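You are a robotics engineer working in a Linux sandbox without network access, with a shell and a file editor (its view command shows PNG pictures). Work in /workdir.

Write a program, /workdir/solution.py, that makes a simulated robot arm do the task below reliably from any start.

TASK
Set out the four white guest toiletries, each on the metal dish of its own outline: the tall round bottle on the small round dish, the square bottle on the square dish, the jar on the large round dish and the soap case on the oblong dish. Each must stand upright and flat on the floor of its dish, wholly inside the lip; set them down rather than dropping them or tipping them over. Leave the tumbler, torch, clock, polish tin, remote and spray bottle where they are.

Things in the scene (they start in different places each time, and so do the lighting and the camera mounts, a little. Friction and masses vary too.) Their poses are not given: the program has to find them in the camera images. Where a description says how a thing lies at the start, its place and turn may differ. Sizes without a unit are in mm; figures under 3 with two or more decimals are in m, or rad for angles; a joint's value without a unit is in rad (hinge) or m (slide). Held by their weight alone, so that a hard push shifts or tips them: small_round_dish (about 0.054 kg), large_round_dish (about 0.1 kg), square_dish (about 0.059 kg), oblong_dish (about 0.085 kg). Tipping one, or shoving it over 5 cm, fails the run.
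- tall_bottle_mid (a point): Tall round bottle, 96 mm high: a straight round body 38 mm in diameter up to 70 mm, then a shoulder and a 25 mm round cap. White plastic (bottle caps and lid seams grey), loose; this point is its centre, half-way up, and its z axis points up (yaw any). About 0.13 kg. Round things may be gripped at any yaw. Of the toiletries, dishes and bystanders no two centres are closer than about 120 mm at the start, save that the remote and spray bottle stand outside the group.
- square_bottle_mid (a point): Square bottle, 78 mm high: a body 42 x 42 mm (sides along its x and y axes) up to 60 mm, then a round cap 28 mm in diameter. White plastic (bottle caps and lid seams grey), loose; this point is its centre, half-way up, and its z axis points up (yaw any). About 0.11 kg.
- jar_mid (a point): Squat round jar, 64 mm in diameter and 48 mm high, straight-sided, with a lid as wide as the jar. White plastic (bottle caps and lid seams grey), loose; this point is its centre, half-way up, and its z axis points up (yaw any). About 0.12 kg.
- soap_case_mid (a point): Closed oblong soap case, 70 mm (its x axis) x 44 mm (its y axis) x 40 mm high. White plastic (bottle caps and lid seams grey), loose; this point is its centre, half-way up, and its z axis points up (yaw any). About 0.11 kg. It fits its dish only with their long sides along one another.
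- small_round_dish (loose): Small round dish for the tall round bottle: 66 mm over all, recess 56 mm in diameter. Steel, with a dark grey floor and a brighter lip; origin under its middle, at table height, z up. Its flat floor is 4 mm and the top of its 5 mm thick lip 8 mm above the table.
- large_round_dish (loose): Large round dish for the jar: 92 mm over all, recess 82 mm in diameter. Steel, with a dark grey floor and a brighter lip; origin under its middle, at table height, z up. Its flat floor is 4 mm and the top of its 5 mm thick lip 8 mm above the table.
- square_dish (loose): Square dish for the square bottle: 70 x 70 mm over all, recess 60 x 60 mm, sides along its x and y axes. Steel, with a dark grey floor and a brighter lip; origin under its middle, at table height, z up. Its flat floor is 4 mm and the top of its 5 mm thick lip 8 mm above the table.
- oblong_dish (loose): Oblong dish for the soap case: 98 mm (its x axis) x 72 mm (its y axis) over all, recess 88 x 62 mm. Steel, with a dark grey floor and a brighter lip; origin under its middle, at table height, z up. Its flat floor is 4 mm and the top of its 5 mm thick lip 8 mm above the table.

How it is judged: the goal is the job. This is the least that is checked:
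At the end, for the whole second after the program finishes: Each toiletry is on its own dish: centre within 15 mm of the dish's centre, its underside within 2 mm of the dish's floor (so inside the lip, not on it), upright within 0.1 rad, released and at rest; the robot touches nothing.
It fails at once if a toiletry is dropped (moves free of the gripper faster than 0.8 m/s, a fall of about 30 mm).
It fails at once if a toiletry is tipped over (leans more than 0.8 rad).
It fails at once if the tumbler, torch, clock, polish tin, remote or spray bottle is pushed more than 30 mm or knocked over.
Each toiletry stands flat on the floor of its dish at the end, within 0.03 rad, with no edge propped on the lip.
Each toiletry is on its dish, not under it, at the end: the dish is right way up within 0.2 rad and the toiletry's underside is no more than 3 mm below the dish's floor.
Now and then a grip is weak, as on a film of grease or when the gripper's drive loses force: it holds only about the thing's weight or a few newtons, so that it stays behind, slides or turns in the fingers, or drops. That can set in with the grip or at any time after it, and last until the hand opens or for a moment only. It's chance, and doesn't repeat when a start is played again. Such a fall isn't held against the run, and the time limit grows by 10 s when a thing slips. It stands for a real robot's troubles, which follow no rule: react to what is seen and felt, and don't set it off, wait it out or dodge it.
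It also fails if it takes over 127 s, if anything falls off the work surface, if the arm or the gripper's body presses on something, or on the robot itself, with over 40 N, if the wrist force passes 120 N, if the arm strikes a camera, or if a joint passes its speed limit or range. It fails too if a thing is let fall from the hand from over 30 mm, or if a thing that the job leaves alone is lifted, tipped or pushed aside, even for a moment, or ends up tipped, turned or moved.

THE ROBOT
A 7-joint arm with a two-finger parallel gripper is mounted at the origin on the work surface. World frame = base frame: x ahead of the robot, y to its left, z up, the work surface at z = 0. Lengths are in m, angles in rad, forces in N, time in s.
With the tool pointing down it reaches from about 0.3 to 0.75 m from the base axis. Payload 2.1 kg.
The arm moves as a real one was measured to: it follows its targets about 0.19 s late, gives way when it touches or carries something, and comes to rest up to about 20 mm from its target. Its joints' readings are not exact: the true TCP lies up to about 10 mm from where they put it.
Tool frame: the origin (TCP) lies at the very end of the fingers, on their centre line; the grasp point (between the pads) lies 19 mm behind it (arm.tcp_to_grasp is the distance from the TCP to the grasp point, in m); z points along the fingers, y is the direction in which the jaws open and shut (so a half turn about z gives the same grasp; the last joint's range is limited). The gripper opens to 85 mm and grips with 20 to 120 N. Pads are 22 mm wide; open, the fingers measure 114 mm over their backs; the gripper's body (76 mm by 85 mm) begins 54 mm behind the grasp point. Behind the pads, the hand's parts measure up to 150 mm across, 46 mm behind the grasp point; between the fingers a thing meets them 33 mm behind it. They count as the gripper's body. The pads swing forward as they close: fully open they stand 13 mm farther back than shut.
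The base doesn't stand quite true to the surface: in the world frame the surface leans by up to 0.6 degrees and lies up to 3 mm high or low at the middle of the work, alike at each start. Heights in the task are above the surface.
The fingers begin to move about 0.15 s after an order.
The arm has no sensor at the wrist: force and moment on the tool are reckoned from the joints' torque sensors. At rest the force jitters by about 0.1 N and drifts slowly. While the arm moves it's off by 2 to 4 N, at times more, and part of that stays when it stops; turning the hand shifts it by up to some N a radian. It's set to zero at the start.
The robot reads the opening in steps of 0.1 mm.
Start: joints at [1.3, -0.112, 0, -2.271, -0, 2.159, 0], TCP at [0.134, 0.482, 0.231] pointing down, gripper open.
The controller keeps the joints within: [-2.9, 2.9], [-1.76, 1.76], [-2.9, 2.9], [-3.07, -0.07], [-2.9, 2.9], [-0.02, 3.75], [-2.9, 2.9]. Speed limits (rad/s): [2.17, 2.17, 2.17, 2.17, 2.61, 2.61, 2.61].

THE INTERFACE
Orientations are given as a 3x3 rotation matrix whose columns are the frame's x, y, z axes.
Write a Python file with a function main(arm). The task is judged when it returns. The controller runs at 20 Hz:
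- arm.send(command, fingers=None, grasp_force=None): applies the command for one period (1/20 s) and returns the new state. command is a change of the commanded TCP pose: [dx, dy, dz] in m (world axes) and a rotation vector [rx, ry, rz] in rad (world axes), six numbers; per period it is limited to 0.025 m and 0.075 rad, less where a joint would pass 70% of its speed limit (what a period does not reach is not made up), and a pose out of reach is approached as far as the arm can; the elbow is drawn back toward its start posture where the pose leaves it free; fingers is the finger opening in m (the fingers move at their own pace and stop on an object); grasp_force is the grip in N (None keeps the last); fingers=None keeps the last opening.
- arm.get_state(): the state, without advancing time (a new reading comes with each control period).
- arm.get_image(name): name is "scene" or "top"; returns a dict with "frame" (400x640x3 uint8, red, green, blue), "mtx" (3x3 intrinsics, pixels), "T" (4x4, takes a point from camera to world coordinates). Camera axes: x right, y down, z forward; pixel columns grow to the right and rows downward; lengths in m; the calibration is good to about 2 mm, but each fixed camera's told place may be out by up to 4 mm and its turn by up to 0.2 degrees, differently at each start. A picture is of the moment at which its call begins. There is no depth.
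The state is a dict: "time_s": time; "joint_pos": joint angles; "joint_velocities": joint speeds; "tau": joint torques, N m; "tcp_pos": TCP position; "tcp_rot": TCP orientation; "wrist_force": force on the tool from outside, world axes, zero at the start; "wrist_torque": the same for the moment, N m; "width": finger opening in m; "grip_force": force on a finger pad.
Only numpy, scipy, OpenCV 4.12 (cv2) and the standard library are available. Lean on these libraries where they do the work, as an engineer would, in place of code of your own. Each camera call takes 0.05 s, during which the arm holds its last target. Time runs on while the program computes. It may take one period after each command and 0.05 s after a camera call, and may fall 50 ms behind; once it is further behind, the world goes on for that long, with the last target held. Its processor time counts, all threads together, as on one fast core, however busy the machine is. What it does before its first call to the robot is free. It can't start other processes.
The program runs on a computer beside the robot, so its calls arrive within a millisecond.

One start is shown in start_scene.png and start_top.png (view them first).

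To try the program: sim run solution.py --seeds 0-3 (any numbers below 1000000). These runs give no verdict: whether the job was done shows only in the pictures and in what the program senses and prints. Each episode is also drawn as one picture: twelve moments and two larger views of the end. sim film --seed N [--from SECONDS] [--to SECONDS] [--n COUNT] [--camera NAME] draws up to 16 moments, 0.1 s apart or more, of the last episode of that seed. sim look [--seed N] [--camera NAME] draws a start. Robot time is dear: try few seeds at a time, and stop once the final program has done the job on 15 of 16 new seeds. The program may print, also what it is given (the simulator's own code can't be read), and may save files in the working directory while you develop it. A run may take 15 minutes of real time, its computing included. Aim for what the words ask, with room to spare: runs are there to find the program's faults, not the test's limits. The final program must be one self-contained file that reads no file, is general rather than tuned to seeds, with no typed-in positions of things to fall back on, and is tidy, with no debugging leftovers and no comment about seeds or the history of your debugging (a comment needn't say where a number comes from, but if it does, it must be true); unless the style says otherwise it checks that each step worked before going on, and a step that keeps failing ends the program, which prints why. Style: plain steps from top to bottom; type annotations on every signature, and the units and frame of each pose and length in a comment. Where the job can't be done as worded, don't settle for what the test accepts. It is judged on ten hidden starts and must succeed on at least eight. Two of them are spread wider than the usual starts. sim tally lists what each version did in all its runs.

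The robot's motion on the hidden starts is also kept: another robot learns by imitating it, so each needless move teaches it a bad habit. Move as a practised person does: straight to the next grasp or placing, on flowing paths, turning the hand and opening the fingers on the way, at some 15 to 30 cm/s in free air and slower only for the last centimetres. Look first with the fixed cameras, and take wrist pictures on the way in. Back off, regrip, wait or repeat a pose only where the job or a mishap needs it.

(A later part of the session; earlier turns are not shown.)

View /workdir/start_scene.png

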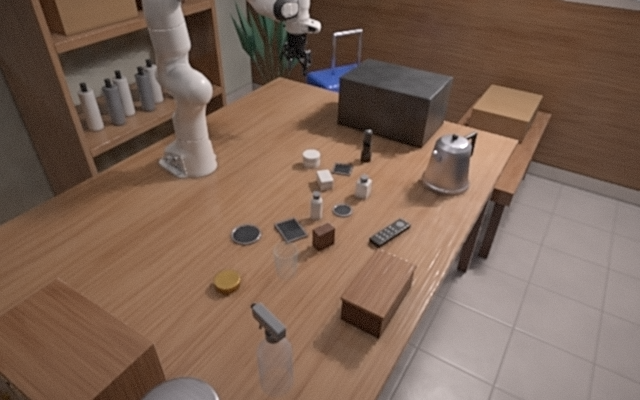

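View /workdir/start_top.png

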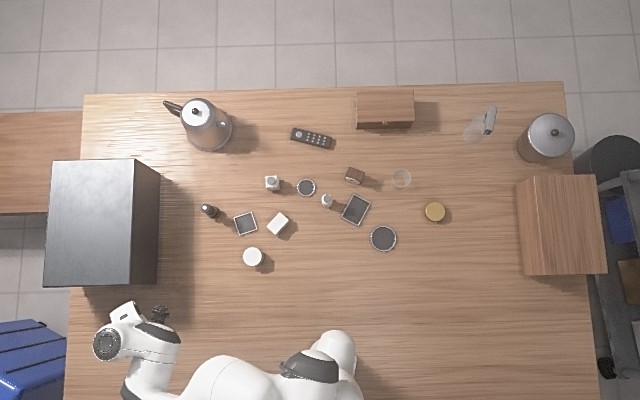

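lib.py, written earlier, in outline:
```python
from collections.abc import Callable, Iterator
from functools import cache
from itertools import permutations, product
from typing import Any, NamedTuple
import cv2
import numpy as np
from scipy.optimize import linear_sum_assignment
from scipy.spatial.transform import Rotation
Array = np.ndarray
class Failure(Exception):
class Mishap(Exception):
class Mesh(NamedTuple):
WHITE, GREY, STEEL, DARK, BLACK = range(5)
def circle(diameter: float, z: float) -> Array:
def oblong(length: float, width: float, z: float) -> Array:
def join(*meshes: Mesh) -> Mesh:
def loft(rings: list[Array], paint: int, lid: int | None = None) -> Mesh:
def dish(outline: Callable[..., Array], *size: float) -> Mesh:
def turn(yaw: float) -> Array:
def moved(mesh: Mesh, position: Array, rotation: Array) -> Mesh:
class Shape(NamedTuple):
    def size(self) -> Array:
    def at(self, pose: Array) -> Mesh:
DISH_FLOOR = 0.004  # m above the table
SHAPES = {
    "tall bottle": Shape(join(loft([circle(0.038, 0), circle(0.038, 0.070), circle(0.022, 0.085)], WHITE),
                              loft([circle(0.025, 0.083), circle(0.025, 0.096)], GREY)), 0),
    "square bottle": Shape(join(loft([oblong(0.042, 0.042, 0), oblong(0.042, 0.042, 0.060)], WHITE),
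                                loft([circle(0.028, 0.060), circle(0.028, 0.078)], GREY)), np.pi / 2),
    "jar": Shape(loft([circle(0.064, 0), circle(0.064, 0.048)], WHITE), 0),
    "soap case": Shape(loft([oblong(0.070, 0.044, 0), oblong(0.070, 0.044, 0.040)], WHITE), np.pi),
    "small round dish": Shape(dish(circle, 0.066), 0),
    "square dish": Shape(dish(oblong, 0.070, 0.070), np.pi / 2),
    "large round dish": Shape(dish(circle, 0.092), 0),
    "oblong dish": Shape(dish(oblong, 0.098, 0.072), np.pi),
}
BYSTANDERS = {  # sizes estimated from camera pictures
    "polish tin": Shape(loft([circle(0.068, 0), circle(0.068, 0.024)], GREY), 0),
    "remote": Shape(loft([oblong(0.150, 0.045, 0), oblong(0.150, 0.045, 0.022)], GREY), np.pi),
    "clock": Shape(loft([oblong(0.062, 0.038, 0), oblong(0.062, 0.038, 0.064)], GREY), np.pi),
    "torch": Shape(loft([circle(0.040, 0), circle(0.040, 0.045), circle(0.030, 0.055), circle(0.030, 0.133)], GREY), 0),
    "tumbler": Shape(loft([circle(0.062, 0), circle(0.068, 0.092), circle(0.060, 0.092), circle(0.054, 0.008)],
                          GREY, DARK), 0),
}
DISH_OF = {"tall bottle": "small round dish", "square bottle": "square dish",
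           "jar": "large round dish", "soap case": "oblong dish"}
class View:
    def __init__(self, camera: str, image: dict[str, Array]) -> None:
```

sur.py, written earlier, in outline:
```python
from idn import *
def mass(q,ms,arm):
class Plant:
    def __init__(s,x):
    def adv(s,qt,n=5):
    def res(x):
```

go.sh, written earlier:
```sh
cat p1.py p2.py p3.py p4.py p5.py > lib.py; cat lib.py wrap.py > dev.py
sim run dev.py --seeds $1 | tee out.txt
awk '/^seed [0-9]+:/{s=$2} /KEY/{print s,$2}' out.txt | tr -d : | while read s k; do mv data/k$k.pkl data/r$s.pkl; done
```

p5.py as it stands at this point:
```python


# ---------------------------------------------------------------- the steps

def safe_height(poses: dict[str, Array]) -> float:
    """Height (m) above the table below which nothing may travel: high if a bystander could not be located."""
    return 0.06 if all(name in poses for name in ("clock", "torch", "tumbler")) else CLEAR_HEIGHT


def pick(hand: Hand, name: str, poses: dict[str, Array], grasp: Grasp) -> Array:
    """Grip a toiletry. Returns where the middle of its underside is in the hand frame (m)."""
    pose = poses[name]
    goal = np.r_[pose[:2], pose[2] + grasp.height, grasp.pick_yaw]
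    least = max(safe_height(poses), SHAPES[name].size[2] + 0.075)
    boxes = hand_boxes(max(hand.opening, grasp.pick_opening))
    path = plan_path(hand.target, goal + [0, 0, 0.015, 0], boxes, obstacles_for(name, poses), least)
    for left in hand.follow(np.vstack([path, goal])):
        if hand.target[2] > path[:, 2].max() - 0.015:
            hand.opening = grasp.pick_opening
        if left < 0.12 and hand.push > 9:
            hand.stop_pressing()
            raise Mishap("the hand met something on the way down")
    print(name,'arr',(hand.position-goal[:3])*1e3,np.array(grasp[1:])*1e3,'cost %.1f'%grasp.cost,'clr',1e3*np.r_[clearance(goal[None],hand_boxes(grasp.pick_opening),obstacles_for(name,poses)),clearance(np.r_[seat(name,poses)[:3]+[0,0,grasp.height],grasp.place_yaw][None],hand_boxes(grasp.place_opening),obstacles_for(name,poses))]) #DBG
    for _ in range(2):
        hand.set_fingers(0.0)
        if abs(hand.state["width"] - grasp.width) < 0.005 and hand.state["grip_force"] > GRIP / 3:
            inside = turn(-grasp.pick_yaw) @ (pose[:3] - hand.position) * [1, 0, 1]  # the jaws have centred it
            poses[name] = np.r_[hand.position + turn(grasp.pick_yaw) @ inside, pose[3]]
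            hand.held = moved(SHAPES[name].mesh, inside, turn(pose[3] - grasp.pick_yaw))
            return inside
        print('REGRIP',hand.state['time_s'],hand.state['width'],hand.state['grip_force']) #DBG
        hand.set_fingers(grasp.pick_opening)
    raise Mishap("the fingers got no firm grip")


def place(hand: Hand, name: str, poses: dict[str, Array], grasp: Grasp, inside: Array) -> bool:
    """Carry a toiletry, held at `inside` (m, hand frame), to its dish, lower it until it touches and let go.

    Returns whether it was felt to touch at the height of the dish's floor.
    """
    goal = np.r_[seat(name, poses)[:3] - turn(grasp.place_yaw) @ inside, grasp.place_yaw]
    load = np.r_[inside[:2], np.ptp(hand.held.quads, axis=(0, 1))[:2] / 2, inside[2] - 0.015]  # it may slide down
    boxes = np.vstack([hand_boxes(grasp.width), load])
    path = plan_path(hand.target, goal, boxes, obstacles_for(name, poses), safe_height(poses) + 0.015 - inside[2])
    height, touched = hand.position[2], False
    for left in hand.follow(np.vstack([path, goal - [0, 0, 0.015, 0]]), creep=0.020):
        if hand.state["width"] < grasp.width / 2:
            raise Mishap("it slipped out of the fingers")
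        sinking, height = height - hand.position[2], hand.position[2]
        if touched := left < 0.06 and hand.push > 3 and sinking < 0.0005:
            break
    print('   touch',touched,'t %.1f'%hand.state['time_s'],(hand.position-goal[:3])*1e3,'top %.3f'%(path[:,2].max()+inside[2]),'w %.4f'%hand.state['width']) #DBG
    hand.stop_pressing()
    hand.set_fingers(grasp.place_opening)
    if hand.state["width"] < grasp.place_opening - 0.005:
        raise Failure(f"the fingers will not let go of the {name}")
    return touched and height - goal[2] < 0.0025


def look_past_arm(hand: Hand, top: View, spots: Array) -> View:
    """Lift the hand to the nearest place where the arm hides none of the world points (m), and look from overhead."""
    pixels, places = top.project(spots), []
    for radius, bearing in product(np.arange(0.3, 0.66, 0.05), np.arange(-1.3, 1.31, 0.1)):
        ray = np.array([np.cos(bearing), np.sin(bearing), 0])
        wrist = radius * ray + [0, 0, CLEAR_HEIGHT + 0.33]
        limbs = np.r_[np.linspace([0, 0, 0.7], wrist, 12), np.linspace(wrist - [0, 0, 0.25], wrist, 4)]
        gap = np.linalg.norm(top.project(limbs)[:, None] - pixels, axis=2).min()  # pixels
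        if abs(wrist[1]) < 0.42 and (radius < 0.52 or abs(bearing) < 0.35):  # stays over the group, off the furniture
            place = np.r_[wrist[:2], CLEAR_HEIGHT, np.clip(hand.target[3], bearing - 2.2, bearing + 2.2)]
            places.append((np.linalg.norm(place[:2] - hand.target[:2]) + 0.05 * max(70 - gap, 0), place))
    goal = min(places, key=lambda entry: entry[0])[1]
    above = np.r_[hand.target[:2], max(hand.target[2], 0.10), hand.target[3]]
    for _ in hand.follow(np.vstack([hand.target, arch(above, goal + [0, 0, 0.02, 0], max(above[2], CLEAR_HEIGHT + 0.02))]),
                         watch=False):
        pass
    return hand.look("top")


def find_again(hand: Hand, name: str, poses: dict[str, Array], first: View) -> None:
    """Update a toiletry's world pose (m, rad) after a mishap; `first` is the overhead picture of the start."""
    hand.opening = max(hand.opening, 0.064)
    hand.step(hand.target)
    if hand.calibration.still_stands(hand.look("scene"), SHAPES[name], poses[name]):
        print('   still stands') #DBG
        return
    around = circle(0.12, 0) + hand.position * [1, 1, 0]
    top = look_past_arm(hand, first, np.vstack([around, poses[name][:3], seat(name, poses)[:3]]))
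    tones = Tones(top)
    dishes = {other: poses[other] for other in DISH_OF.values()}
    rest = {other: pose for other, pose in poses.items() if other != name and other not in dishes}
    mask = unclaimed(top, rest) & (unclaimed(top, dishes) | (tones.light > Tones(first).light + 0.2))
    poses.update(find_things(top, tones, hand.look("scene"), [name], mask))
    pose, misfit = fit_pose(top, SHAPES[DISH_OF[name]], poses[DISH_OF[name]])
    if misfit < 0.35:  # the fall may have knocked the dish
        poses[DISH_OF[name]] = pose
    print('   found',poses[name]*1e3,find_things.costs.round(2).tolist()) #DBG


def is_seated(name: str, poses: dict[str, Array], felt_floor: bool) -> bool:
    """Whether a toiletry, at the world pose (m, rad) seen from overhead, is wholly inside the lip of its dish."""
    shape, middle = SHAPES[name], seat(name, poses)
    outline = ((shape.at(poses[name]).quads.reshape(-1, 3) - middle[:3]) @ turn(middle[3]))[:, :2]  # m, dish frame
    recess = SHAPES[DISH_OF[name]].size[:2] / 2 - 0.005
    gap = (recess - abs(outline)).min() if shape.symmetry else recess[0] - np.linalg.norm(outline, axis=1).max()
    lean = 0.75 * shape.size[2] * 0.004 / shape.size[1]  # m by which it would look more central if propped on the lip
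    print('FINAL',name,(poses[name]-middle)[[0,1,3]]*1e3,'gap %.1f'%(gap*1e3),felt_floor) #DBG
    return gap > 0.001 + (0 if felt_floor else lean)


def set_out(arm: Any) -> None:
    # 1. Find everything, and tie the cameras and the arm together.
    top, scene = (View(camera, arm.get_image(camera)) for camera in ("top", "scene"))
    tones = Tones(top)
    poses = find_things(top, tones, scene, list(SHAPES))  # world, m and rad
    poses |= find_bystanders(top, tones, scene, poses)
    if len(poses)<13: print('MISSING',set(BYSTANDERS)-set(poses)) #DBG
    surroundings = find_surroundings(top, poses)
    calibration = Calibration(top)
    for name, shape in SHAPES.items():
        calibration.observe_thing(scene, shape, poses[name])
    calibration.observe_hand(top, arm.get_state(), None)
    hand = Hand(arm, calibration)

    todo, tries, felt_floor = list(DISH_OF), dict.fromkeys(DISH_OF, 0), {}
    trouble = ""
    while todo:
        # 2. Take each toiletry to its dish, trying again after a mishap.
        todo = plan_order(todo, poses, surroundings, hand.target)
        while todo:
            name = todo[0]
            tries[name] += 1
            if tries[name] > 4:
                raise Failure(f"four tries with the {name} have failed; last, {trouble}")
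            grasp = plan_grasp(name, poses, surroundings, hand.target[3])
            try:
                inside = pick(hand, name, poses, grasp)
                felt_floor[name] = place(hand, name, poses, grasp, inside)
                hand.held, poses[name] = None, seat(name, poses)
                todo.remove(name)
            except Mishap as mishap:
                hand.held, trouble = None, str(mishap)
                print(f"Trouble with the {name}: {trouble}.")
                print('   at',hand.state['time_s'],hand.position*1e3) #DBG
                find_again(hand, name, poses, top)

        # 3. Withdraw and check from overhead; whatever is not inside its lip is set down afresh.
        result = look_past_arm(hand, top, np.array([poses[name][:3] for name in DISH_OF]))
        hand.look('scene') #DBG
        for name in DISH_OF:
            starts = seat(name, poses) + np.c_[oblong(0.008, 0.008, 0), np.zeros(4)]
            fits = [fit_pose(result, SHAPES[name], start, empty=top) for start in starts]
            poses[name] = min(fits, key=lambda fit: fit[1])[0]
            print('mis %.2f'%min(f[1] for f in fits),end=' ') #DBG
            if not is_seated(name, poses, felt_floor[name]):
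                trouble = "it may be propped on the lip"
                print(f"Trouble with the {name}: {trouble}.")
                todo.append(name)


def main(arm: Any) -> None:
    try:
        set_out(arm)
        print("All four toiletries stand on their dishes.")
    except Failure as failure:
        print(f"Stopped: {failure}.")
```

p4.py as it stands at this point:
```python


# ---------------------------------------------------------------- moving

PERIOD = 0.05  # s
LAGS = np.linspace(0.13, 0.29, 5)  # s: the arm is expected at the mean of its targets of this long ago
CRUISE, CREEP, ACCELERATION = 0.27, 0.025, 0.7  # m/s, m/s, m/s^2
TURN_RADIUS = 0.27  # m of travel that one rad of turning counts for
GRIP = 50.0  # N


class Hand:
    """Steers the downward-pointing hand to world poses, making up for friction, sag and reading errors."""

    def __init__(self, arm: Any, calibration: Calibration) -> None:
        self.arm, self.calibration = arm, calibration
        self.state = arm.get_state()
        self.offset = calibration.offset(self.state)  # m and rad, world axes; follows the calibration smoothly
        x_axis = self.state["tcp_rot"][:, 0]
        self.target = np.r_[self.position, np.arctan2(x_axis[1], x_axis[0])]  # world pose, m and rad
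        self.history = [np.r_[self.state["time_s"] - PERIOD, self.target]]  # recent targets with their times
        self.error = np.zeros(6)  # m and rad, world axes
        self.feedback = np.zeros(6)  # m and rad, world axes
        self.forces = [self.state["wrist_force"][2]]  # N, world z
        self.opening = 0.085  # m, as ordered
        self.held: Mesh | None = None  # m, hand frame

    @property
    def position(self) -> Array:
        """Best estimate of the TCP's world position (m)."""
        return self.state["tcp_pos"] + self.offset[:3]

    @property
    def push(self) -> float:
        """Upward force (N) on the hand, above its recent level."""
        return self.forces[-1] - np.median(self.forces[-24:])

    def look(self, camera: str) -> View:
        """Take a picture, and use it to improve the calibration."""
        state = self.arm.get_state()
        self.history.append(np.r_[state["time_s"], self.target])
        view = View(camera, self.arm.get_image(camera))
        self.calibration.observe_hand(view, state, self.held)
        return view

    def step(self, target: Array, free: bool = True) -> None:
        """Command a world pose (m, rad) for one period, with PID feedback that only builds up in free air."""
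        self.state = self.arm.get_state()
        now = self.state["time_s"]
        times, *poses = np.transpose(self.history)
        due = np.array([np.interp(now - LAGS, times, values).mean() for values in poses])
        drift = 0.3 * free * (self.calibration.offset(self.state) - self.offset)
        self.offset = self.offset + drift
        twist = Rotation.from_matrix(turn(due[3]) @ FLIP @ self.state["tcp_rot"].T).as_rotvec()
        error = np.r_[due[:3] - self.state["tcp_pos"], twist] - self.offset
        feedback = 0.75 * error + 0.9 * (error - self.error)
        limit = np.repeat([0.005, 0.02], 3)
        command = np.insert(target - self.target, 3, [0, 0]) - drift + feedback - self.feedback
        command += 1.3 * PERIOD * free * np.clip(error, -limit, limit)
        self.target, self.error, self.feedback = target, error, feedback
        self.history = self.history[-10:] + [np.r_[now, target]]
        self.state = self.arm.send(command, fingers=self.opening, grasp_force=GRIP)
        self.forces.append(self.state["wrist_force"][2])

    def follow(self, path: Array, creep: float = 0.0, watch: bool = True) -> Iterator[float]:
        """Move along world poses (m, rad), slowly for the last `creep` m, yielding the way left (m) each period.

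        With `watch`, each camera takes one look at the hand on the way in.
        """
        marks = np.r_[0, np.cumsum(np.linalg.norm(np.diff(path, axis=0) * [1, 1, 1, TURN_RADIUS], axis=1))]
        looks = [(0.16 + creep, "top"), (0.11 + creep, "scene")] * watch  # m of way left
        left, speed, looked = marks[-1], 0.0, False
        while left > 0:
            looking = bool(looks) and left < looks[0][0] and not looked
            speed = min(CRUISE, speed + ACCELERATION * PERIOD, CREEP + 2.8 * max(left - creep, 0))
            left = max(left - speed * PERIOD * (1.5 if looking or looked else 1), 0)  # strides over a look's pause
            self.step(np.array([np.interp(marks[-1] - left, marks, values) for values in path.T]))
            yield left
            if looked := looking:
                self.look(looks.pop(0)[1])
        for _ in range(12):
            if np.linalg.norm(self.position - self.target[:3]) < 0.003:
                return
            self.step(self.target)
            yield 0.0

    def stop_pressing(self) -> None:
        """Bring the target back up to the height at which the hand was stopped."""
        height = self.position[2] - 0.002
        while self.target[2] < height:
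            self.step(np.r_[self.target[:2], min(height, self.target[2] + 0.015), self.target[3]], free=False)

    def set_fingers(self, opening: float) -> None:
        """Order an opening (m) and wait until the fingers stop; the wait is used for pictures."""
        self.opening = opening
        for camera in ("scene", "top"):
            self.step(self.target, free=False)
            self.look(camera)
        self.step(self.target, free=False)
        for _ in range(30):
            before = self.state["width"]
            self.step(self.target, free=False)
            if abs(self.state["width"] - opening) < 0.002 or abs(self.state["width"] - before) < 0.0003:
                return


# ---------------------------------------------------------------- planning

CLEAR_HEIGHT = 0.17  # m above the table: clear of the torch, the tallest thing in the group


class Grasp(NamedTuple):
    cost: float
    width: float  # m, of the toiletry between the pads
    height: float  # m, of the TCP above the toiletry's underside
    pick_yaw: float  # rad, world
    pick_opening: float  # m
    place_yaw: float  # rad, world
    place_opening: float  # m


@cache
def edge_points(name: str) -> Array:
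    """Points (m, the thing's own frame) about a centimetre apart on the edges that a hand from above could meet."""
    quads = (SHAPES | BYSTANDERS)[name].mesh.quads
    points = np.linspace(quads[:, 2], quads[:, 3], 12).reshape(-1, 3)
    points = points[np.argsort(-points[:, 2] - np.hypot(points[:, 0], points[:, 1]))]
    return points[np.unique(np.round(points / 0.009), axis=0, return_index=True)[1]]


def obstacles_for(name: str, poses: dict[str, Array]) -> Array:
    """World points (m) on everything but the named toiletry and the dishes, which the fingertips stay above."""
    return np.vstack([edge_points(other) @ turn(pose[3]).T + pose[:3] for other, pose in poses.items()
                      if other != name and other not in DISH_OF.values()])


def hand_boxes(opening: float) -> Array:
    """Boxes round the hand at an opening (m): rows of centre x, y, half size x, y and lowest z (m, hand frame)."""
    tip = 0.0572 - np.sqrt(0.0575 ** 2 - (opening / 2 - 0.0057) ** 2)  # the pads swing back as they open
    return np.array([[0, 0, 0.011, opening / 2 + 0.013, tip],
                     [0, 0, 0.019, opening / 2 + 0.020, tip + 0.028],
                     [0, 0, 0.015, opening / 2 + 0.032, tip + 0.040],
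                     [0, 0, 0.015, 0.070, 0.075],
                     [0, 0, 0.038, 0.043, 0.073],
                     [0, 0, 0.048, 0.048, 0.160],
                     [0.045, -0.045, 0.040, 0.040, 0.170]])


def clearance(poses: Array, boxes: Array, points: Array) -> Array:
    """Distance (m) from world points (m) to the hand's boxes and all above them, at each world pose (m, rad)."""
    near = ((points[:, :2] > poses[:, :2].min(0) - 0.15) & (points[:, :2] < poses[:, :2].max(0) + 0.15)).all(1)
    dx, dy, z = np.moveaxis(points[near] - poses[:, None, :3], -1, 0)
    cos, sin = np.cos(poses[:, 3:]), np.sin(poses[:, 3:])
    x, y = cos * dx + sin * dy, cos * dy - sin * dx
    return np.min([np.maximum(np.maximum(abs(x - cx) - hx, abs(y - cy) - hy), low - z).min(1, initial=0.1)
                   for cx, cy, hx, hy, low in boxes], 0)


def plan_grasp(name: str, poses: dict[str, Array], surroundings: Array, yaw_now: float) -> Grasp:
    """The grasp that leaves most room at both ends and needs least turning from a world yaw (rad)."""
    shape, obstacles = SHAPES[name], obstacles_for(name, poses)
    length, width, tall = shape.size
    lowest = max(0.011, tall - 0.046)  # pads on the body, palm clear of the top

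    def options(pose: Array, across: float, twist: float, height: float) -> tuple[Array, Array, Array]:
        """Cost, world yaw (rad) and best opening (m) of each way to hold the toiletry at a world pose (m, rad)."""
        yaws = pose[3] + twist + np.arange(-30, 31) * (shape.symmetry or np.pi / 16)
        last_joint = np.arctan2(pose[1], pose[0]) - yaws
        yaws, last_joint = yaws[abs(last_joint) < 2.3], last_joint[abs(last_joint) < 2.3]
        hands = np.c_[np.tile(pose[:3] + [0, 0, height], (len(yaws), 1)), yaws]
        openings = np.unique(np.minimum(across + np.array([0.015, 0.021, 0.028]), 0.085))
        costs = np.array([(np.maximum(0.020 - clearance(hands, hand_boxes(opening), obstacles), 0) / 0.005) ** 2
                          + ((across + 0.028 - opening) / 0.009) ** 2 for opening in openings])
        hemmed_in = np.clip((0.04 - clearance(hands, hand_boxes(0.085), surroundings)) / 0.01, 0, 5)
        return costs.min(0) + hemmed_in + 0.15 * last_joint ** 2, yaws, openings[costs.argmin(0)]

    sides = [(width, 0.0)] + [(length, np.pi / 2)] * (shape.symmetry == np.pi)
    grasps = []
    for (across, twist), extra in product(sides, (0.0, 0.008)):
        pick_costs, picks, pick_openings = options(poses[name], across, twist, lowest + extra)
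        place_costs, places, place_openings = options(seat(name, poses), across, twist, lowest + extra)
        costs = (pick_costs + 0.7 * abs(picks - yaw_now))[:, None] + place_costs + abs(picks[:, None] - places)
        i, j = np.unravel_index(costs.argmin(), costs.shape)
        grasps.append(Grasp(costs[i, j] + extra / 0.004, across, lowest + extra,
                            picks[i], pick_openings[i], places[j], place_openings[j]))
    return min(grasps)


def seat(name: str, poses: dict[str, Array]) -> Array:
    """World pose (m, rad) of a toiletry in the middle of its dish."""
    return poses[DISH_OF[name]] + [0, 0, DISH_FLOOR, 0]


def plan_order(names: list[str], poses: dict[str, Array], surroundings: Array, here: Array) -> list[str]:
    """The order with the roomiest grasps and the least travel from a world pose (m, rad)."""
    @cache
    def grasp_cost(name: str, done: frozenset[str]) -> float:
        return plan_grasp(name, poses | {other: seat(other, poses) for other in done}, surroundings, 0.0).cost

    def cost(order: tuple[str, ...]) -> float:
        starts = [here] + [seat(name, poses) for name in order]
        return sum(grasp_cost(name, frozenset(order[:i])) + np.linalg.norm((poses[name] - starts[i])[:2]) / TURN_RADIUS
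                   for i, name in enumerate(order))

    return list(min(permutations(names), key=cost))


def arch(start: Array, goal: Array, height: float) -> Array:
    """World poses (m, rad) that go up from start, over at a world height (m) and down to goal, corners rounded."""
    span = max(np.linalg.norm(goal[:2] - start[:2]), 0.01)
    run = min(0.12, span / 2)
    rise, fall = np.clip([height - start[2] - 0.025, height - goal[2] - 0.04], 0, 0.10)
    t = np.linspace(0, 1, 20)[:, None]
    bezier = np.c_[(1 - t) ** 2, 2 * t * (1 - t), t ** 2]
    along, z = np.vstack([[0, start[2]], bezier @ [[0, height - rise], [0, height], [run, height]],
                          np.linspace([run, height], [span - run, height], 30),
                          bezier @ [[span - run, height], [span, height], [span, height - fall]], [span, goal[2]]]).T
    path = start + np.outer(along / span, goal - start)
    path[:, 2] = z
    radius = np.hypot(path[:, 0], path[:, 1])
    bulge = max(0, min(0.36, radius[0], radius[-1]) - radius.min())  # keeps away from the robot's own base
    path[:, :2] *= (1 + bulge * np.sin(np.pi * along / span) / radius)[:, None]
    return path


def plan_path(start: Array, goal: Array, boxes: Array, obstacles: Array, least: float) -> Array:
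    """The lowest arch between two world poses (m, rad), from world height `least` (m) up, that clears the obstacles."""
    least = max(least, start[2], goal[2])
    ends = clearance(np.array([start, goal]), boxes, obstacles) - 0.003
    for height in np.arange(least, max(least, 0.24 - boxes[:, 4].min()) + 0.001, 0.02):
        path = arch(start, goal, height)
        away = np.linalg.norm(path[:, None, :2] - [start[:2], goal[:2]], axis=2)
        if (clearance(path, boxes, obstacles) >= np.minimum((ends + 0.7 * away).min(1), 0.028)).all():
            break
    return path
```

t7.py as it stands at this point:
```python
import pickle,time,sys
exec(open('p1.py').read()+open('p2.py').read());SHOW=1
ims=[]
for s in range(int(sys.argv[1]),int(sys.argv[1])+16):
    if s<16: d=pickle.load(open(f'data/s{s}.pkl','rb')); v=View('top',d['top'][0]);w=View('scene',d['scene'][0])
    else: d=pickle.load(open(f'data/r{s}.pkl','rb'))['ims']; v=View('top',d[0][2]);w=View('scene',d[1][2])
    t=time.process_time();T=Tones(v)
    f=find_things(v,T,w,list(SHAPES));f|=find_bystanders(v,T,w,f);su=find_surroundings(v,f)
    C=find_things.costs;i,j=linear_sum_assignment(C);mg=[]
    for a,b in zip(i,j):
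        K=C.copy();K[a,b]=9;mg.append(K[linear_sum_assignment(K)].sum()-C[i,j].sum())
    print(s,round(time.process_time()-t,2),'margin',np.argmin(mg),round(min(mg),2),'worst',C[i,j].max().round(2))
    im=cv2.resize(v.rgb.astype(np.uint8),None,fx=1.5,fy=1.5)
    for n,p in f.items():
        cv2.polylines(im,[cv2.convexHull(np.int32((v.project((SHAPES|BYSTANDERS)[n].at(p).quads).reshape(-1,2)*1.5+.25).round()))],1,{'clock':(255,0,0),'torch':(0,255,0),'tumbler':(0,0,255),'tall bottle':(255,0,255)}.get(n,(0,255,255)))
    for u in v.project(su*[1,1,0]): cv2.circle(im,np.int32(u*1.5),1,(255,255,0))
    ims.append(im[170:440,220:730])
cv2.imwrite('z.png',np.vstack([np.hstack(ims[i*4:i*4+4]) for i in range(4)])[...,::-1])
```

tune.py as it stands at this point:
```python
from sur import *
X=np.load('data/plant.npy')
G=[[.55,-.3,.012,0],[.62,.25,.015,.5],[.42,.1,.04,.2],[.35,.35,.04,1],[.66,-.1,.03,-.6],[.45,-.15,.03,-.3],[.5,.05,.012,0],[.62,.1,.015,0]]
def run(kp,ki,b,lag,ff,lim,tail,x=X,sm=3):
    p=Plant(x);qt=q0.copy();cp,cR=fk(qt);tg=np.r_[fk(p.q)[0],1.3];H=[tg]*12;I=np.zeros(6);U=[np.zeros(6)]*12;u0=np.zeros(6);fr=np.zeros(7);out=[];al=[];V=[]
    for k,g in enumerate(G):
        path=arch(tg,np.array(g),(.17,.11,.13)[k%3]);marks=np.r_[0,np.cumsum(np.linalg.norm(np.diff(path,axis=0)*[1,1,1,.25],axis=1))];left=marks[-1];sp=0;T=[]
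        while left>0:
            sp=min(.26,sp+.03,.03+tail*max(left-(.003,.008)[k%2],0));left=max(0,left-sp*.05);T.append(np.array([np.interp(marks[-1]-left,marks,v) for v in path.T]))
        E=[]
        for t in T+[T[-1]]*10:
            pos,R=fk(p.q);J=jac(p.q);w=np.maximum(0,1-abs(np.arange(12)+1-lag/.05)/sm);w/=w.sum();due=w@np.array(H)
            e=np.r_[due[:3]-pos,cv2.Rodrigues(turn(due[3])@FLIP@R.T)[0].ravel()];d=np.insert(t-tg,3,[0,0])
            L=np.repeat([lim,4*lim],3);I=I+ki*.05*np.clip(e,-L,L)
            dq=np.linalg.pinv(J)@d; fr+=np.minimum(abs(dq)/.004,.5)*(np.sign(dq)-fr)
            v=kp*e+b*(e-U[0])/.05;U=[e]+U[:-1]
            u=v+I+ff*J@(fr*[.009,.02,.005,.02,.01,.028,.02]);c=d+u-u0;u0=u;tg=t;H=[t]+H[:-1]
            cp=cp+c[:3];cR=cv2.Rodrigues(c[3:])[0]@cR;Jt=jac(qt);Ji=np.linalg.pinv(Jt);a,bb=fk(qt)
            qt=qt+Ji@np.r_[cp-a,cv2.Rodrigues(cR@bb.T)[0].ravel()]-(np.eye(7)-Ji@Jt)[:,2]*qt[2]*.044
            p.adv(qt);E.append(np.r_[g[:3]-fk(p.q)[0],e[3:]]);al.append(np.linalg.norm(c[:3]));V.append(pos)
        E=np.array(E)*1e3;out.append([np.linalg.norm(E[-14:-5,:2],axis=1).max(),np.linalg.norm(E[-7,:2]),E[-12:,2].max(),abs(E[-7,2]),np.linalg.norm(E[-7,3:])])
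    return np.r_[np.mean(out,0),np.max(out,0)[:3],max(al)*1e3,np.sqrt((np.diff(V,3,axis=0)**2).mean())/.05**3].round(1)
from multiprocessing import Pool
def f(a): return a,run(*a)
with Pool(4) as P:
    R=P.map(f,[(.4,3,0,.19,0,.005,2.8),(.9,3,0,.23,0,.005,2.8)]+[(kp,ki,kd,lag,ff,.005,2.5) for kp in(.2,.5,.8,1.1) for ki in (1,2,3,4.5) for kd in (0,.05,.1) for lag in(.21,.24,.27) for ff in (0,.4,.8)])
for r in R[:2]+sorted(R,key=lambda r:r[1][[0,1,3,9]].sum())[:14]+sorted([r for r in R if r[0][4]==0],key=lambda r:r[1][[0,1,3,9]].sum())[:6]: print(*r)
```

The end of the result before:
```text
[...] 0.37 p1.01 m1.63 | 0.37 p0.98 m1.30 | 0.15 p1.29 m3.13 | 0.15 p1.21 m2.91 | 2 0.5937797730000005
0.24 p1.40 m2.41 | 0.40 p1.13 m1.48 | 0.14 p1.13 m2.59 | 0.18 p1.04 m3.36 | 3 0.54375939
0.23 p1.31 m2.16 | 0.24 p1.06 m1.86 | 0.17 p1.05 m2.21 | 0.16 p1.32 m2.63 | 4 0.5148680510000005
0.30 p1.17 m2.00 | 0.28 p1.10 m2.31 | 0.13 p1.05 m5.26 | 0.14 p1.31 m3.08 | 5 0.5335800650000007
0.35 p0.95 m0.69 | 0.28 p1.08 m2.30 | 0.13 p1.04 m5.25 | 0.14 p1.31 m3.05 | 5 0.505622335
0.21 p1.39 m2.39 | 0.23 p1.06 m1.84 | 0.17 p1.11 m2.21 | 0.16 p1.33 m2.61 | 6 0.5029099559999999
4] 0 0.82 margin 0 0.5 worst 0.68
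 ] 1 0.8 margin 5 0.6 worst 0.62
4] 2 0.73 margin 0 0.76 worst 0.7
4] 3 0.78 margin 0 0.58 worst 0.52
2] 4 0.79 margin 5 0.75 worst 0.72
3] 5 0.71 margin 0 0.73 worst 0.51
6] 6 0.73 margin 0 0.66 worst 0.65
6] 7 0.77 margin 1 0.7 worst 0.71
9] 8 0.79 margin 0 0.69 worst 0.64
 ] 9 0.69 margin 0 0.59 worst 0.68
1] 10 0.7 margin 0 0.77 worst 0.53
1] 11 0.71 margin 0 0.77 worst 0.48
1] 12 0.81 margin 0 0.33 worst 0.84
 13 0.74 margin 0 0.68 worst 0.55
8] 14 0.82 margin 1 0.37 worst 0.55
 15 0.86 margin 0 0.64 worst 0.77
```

```bash
cd /workdir; python3 - <<'E'
s=open('p5.py').read()
a=s.index("def is_seated");b=s.index("def set_out");s=s[:a]+s[b:]
a=s.index("        # 3. Withdraw");b=s.index("def main")
s=s[:a]+'''        # 3. Withdraw and check with both cameras; whatever is not inside its lip is set down afresh.
        views = [look_past_arm(hand, top, np.array([poses[name][:3] for name in DISH_OF])), hand.look("scene")]
        for name, dish_name in DISH_OF.items():
            misfits, grip_pose = judge_seat(name, poses[dish_name], views)
            print('FINAL',name,(fit_pose(views[0],SHAPES[name],poses[name])[0]-poses[name])[[0,1,3]]*1e3,felt_floor[name],[round(v/misfits['seated'],2) for v in misfits.values()]) #DBG
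            misfits["seated"] *= 0.87 if felt_floor[name] else 0.97  # what was felt counts as well
            verdict = min(misfits, key=misfits.get)
            if verdict != "seated":
                trouble = f"it looks {verdict}"
                print(f"Trouble with the {name}: {trouble}.")
                todo.append(name)
                poses[name] = grip_pose
                if verdict == "missing":
                    find_again(hand, name, poses, top)


'''+s[b:]
s=s.replace('''        if abs(hand.state["width"] - grasp.width) < 0.005 and hand.state["grip_force"] > GRIP / 3:''','''        fits = abs(hand.state["width"] - grasp.width) < 0.004
        if fits and hand.state["grip_force"] > GRIP / 3:''').replace('''        hand.set_fingers(grasp.pick_opening)
''','''        hand.set_fingers(grasp.pick_opening)
        if not fits:
            raise Mishap("the fingers did not close on its width")
''')
s=s.replace('''    path = plan_path(hand.target, goal, boxes, obstacles_for(name, poses), safe_height(poses) + 0.015 - inside[2])''','''    lift = safe_height(poses) if np.linalg.norm((goal - hand.target)[:2]) > 0.03 else 0.025
    path = plan_path(hand.target, goal + [0, 0, 0.012, 0], boxes, obstacles_for(name, poses), lift - inside[2])''')
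open('p5.py','w').write(s)
s=open('p4.py').read()
s=s.replace('''        left, speed, looked =''','''        cruise = np.clip(np.sqrt(0.5 * np.linalg.norm(path[-1, :2] - path[0, :2])), 0.12, CRUISE)  # for tight arches
        left, speed, looked =''').replace("speed = min(CRUISE,","speed = min(cruise,")
s=s.replace('''        costs = (pick_costs +''','''        if np.linalg.norm(way) < 0.02:  # propped on the lip: jaws that close along its lean set it upright
            pick_costs += 8 * np.cos(picks - np.arctan2(way[1], way[0])) ** 2
        costs = (pick_costs +''').replace("    grasps = []\n","    way, grasps = (seat(name, poses) - poses[name])[:2], []\n")
open('p4.py','w').write(s)
E
cat > fin.py <<'E'
from lib import *
import pickle,sys
R=[]
for s in map(int,sys.argv[1:]):
    I=pickle.load(open(f'data/r{s}.pkl','rb'))['ims'];V=[View(i[0],i[2]) for i in I[:2]]+[View(c,[i[2] for i in I if i[0]==c][-1]) for c in('top','scene')];T=Tones(V[0]);f=find_things(V[0],T,V[1],list(SHAPES));b=find_bystanders(V[0],T,V[1],f)
    r=np.hstack([cv2.resize(cv2.getRectSubPix(v.rgb.astype(np.uint8),(k,k),v.project(f[d][:3]+[0,0,.025]).round().tolist()),(210,210),interpolation=cv2.INTER_CUBIC) for d in DISH_OF.values() for v,k in zip(V[2:],(37,47))]);cv2.putText(r,str(s),(3,15),0,.6,(0,255,0));R.append(r)
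    o=[]
    for n,p in b.items():
        d=[]
        for k in(0,1):
            c,sz=window(V[k],BYSTANDERS[n].at(p),1)
            try: cc,w=cv2.findTransformECC(crop(V[k].grey,c,sz),crop(V[k+2].grey,c-4,sz+8),np.float32([[1,0,4],[0,1,4]]),cv2.MOTION_TRANSLATION,(3,50,1e-4),None,1);d.append(np.hypot(*(w[:,2]-4)) if cc>.6 else 9)
            except cv2.error: d.append(9)
        o.append('%s %.2f'%(n,min(d)))
    print(s,'bystander shift px:',*o)
cv2.imwrite('z.png',np.vstack(R)[...,::-1])
E
bash go.sh 5-9 | grep -v drawn; python3 fin.py 5 6 7 8 9
```

View /workdir/z.png

```text
seed 5: ran (33.62 s, 1.22 s of it while the program computed)
  peaks (forces smoothed over 0.04 s; joint_speed as a share of its limit): {'wrist_N': 11.06, 'joint_speed': 0.42}
  printed:
    jar arr [-1.8 -1.4 -1.7] [ 64.   11.  981.7  85.  981.7  85. ] cost 1.8 clr [35.4 24.8]
       touch True t 7.5 [0.2 0.  0.5] top 0.140 w 0.0629
    soap case arr [-2.2  0.5  1.9] [  44.    11.   204.1   72.  1646.    72. ] cost 2.3 clr [51.4 29. ]
       touch True t 15.4 [ 1.3 -0.3 -1.2] top 0.160 w 0.0434
    tall bottle arr [-2.7 -1.   0.2] [  38.    50.  1570.8   66.  1570.8   66. ] cost 0.4 clr [63.  51.6]
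       touch True t 22.0 [ 2.4  1.5 -0.5] top 0.140 w 0.0359
    square bottle arr [-2.2 -0.6 -0.9] [  42.    32.   788.    70.  1181.7   70. ] cost 2.1 clr [15.7 57. ]
       touch True t 29.3 [ 1.3  1.5 -0.2] top 0.100 w 0.0413
    FINAL tall bottle [-7.6 -9.   0. ] True [1.0, 1.2, 3.09]
    FINAL square bottle [ -0.2  -0.5 -43.9] True [1.0, 1.17, 2.26]
    FINAL jar [2.3 0.2 0. ] True [1.0, 1.19, 4.39]
    FINAL soap case [ 0.9 -0.4 14.4] True [1.0, 1.17, 2.0]
    All four toiletries stand on their dishes.
    KEY 916401 t 32.3
seed 6: ran (38.23 s, 1.28 s of it while the program computed)
  peaks (forces smoothed over 0.04 s; joint_speed as a share of its limit): {'wrist_N': 12.26, 'joint_speed': 0.44}
  printed:
    square bottle arr [0.7 1.2 2.5] [  42.    32.  1436.4   70.  1116.5   70. ] cost 0.6 clr [100. 100.]
       touch True t 6.5 [-0.8 -2.  -1.2] top 0.060 w 0.0413
    tall bottle arr [-2.4 -1.   0.9] [ 38.   50.  981.7  66.  981.7  66. ] cost 0.3 clr [32.6 49. ]
       touch True t 12.7 [1.3 1.  0.4] top 0.080 w 0.0362
    jar arr [-2.6 -1.1  0.2] [ 64.  11. 589.  85. 589.  85.] cost 1.7 clr [20.5 25.4]
       touch True t 19.8 [-0.6  1.4  0.7] top 0.180 w 0.0629
    Trouble with the soap case: the hand met something on the way down.
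       at 22.2667 [ 525.6 -278.9   28.6]
       still stands
    Trouble with the soap case: the hand met something on the way down.
       at 24.1667 [ 526.6 -281.9   29.1]
       found [ 534.4 -283.5    0.  2948.2] [[2.25, 1.67, 0.17, 2.6, 2.77, 3.22, 3.71]]
    soap case arr [-1.7  0.7  1.6] [  70.    11.  1377.4   85.  1037.8   85. ] cost 5.2 clr [20.  49.6]
       touch True t 34.1 [-1.   0.8 -3.7] top 0.180 w 0.0690
    FINAL tall bottle [2.8 4.1 0. ] True [1.0, 1.04, 2.63]
    FINAL square bottle [  -6.4   -4.9 -105. ] True [1.0, 0.98, 1.4]
    FINAL jar [1.1 4.6 0. ] True [1.0, 1.6, 3.08]
    FINAL soap case [-2.3 -3.7 -1.8] True [1.0, 0.99, 1.86]
    All four toiletries stand on their dishes.
    KEY 922391 t 36.9
seed 7: ran (30.1 s, 1.35 s of it while the program computed)
  peaks (forces smoothed over 0.04 s; joint_speed as a share of its limit): {'wrist_N': 10.87, 'joint_speed': 0.49}
  printed:
    soap case arr [-1.4 -2.6 -0.2] [  44.    11.  -318.7   72.  -751.4   72. ] cost 1.8 clr [100.   44.6]
       touch True t 9.8 [ 1.8 -1.9 -2. ] top 0.180 w 0.0432
    tall bottle arr [-0.4 -0.2  2.1] [  38.    50.  -785.4   66.  -785.4   66. ] cost 0.2 clr [52.6 33.9]
       touch True t 15.5 [-2.7 -0.9 -1. ] top 0.080 w 0.0361
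    jar arr [-2.1  0.1  1.4] [  64.    11.  -785.4   85.  -785.4   85. ] cost 1.5 clr [32.4 64.8]
       touch True t 20.3 [ 0.1 -1.2 -1.8] top 0.060 w 0.0629
    square bottle arr [-0.2  0.9  1.7] [  42.    32.  -113.1   70.  -300.6   70. ] cost 2.8 clr [13.  52.8]
       touch True t 25.7 [ 1.8 -1.6 -1.2] top 0.060 w 0.0413
    FINAL tall bottle [ 1.9 -1.2  0. ] True [1.0, 1.16, 2.35]
    FINAL square bottle [ 4.9  2.7 47.3] True [1.0, 0.97, 1.4]
    FINAL jar [ 0.1 -2.   0. ] True [1.0, 1.14, 2.13]
    FINAL soap case [ 2.8  1.1 28.9] True [1.0, 1.08, 2.27]
    All four toiletries stand on their dishes.
    KEY 891386 t 28.7
seed 8: ran (32.22 s, 1.23 s of it while the program computed)
  peaks (forces smoothed over 0.04 s; joint_speed as a share of its limit): {'wrist_N': 11.58, 'joint_speed': 0.49}
  printed:
    jar arr [-1.7 -1.4 -1.7] [  64.    11.  1178.1   85.  1178.1   85. ] cost 1.6 clr [54.  53.1]
       touch True t 7.8 [ 1.5  0.2 -1.6] top 0.100 w 0.0636
    soap case arr [-2.4  0.4 -0.2] [  44.    11.   371.5   72.  -837.2   72. ] cost 2.0 clr [55.6 61. ]
       touch True t 14.3 [-0.9 -1.  -1.2] top 0.060 w 0.0432
    tall bottle arr [ 1.6 -0.4 -0.2] [  38.    50.  -785.4   66.  -785.4   66. ] cost 0.1 clr [40.2 47.2]
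       touch True t 20.7 [ 0.4  3.5 -1.2] top 0.060 w 0.0362
    square bottle arr [-1.9 -0.1  0.1] [  42.    32.   610.3   70.  -320.5   70. ] cost 2.6 clr [16.4 43.6]
       touch True t 28.0 [-2.2  1.9 -0.3] top 0.180 w 0.0413
    FINAL tall bottle [1.1 0.4 0. ] True [1.0, 1.38, 2.16]
    FINAL square bottle [ -0.8  -1.1 -28.2] True [1.0, 1.04, 1.71]
    FINAL jar [-1.3  1.7  0. ] True [1.0, 1.08, 2.09]
    FINAL soap case [-1.7 -2.2 24.4] True [1.0, 1.04, 1.4]
    All four toiletries stand on their dishes.
    KEY 942899 t 30.9
seed 9: ran (34.62 s, 1.32 s of it while the program computed)
  peaks (forces smoothed over 0.04 s; joint_speed as a share of its limit): {'wrist_N': 9.91, 'joint_speed': 0.55}
  printed:
    jar arr [-1.5 -1.2  1.2] [ 64.   11.  981.7  85.  981.7  85. ] cost 1.5 clr [20.  47.2]
       touch True t 7.7 [-0.6 -0.8 -0.9] top 0.160 w 0.0630
    square bottle arr [2.1 0.1 1.7] [  42.    32.  -295.5   70.   158.8   70. ] cost 1.5 clr [100.   46.1]
       touch True t 15.8 [-0.5  1.3 -1.1] top 0.140 w 0.0413
    tall bottle arr [-0.2  0.4  2.4] [ 38.   50.  196.3  66.  196.3  66. ] cost 0.2 clr [47.8 94.2]
       touch True t 20.7 [ 0.3 -0.5 -0.6] top 0.060 w 0.0362
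    soap case arr [-1.4  2.3  0.2] [   44.     11.  -1267.7    72.    328.7    72. ] cost 2.7 clr [100. 100.]
       touch True t 29.8 [2.8 0.7 0.5] top 0.120 w 0.0432
    FINAL tall bottle [ 3.9 -1.3  0. ] True [1.0, 1.16, 2.02]
    FINAL square bottle [ 7.4 -1.  16.9] True [1.0, 1.17, 1.61]
    FINAL jar [1.8 0.5 0. ] True [1.0, 1.0, 2.61]
    FINAL soap case [4.8 3.1 7.7] True [1.0, 0.91, 2.9]
    All four toiletries stand on their dishes.
    KEY 917251 t 33.3
5 run
5 bystander shift px: polish tin 0.32 remote 0.01 clock 0.16 torch 0.09 tumbler 0.03
6 bystander shift px: polish tin 0.11 remote 0.28 clock 0.46 torch 0.02 tumbler 0.24
7 bystander shift px: polish tin 0.12 remote 0.01 clock 0.16 torch 0.05 tumbler 0.03
8 bystander shift px: polish tin 0.10 remote 0.05 clock 0.10 torch 0.20 tumbler 0.11
9 bystander shift px: polish tin 0.05 remote 0.06 clock 0.19 torch 0.08 tumbler 0.02
```

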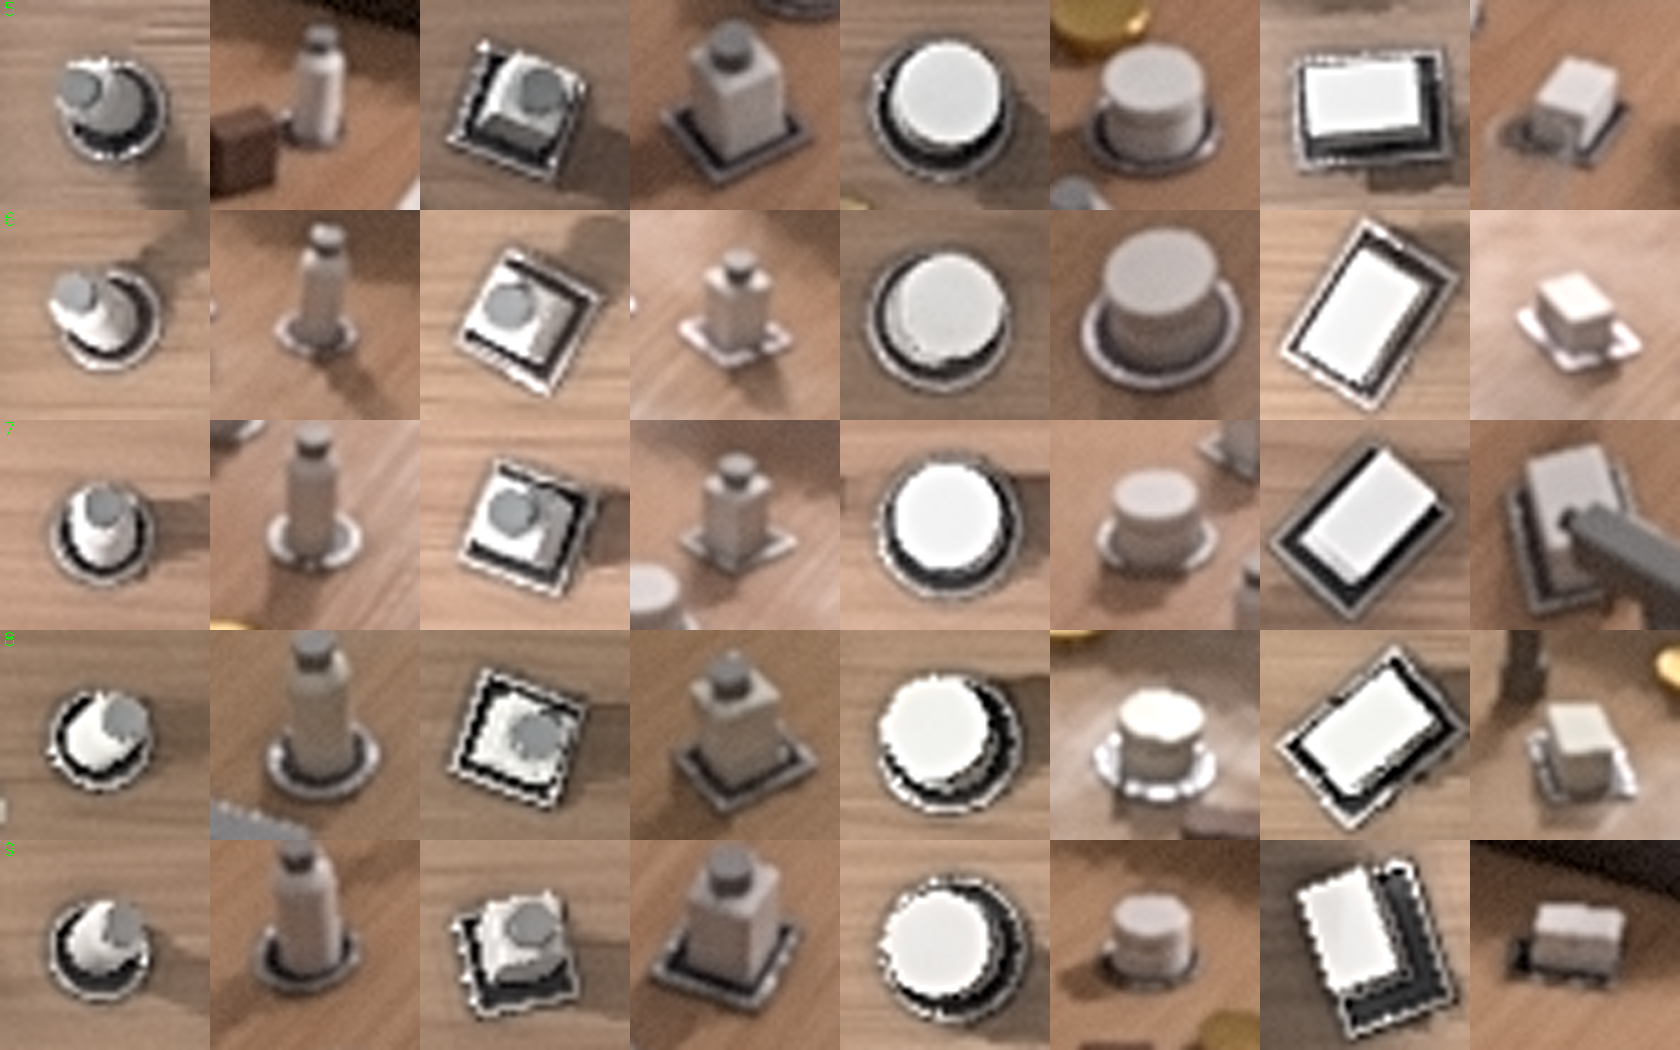

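```bash
cd /workdir; cat > lat.py <<'E'
import pickle,numpy as np,sys
np.set_printoptions(precision=1,suppress=True,linewidth=200)
Hs=[.06,.045,.03,.015,.004];D=[];U=[]
for s in sys.argv[1:]:
    S=pickle.load(open(f'data/r{s}.pkl','rb'))['steps'];P=np.array([x[1]['tcp_pos']+x[3][:3] for x in S]);T=np.array([x[2][:3] for x in S]);g=np.diff([int(x[1]['grip_force']>3) for x in S])
    for i in np.flatnonzero(g):
        u=T[i,:2]/np.linalg.norm(T[i,:2]);R=np.array([u,[-u[1],u[0]]])
        for d,O in((-1,D),(1,U)):
            r=[]
            for h in Hs:
                def at(A):
                    j=i
                    while 0<j<len(S)-1 and A[j,2]<P[i,2]+h: j+=d
                    return A[j,:2]
                r.append(R@(at(P)-at(T))*1e3)
            O.append(r)
for O in(D,U): O=np.array(O);print('mean',*O.mean(0).T,'sd',*O.std(0).T,'max',*abs(O).max(0).T)
E
python3 lat.py 5 6 7 8 9
cat > tune.py <<'E'
from sur import *
from lib import arch
X=np.load('data/plant.npy')
G=[[.55,-.3,.012,0],[.62,.25,.015,.5],[.42,.1,.04,.2],[.35,.35,.04,1],[.66,-.1,.03,-.6],[.45,-.15,.03,-.3],[.5,.05,.012,0],[.62,.1,.015,0],[.55,.2,.012,.9],[.68,.0,.05,0],[.4,-.35,.012,-1],[.55,-.39,.012,0],[.53,-.28,.012,.8]]
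def run(z,x=X,dt=.05):
    kp,ki,kd,lag=z[:4];a=np.array([z[4],z[5],z[4],z[6],0,z[7],0]);b=np.array([z[8],z[9],z[8],z[10],0,z[11],0])
    p=Plant(x);qt=q0.copy();cp,cR=fk(qt);tg=np.r_[fk(p.q)[0],1.3];H=[tg]*12;I=np.zeros(6);e0=np.zeros(6);u0=np.zeros(6);out=[];V=[];ff=np.zeros(7)
    w=sum(np.maximum(0,1-abs(np.arange(12)+1-l/.05)) for l in lag+np.linspace(-.08,.08,5));w/=w.sum()
    for k,g in enumerate(G):
        g=np.array(g);path=np.vstack([arch(tg,g+[0,0,.015,0],(.18,.11,.14)[k%3]),g]);marks=np.r_[0,np.cumsum(np.linalg.norm(np.diff(path,axis=0)*[1,1,1,.27],axis=1))];left=marks[-1];sp=0;T=[]
        while left>0:
            sp=min(.26,sp+.035,.025+2.8*max(left-(.0,.005)[k%2],0));left=max(0,left-sp*.05);T.append(np.array([np.interp(marks[-1]-left,marks,v) for v in path.T]))
        E=[]
        for t in T+[T[-1]]*6:
            pos,R=fk(p.q);J=jac(p.q);due=w@np.array(H)
            e=np.r_[due[:3]-pos,cv2.Rodrigues(turn(due[3])@FLIP@R.T)[0].ravel()];d=np.insert(t-tg,3,[0,0])
            L=np.repeat([.005,.02],3);I=I+ki*.05*np.clip(e,-L,L)
            dq=np.linalg.pinv(J)@d/.05;ff+=.5*(a*dq+b*np.tanh(dq/.04)-ff)
            u=kp*e+kd*(e-e0)+I+J@ff;e0=e;c=d+u-u0;u0=u;tg=t;H=[t]+H[:-1]
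            cp=cp+c[:3];cR=cv2.Rodrigues(c[3:])[0]@cR;Jt=jac(qt);Ji=np.linalg.pinv(Jt);aa,bb=fk(qt)
            qt=qt+Ji@np.r_[cp-aa,cv2.Rodrigues(cR@bb.T)[0].ravel()]-(np.eye(7)-Ji@Jt)[:,2]*qt[2]*.044
            p.adv(qt);E.append(e*[1,1,.4,.1,.1,.05]);V.append(pos)
        E=np.array(E)*1e3;out+=[E[-22:],E[-6:],.4*E[:16]]
    return np.vstack(out),np.diff(V,3,axis=0)/.05**3
def f(z): o,j=run(z);return np.r_[o.ravel(),j.ravel()*.25]
def show(z):
    for x in (X,X*np.r_[[1]*8,[1.3]*7,[1]*9,1.15,1,1],X*np.r_[[1]*8,[.7]*7,[1]*12]):
        o,j=run(z,x);print(np.sqrt((o**2).mean(0))[:3],abs(o).max(0)[:3],np.sqrt((j**2).mean()))
from multiprocessing import Pool
z=np.r_[.75,1.3,.9,.21,[0]*8];show(z);z[4:]=[-.02,.02,.02,.02,.003,.008,.008,.01]
with Pool(4) as P: r=least_squares(f,z,x_scale=abs(z),diff_step=.05,max_nfev=25,workers=P.map)
print(r.x);show(r.x)
E
OPENBLAS_NUM_THREADS=1 python3 tune.py
```

```text
mean [-3.1 -2.4 -2.9 -2.9 -1.7] [ 2.2 -1.  -0.8 -0.4 -0.4] sd [5.6 2.8 2.2 2.6 2.3] [21.1  3.1  2.6  1.8  1.1] max [33.   7.8  7.6  8.   7.6] [92.2  7.8  7.9  4.2  2.8]
mean [9.3 6.7 5.8 5.1 3.5] [ 0.3  0.6  0.4 -0.3 -0.3] sd [4.3 2.1 1.7 2.  1.7] [6.4 5.1 2.9 1.1 1.1] max [26.  11.4  9.2  9.4  7.2] [22.8 18.1 12.5  2.3  3.7]
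[2.9357 1.6675 1.4696] [8.1676 7.9071 5.0873] 3.253452588094822
[3.457  2.081  1.8819] [9.6445 8.8725 6.516 ] 3.7298814690211577
[2.6307 1.5194 1.3456] [8.6874 6.9742 4.4229] 3.0048894284167864
[ 0.5352  0.4912  1.1204  0.269  -0.061  -0.0039  0.0313 -0.0216  0.0016  0.006  -0.003   0.0284]
[1.4087 1.19   0.9671] [4.5513 4.1418 4.0851] 2.88481074550605
[1.7301 1.4018 1.1308] [5.3989 5.4728 5.315 ] 3.28150772122612
[1.2425 1.061  0.9871] [3.3804 4.1625 3.7975] 2.728500765209743
```

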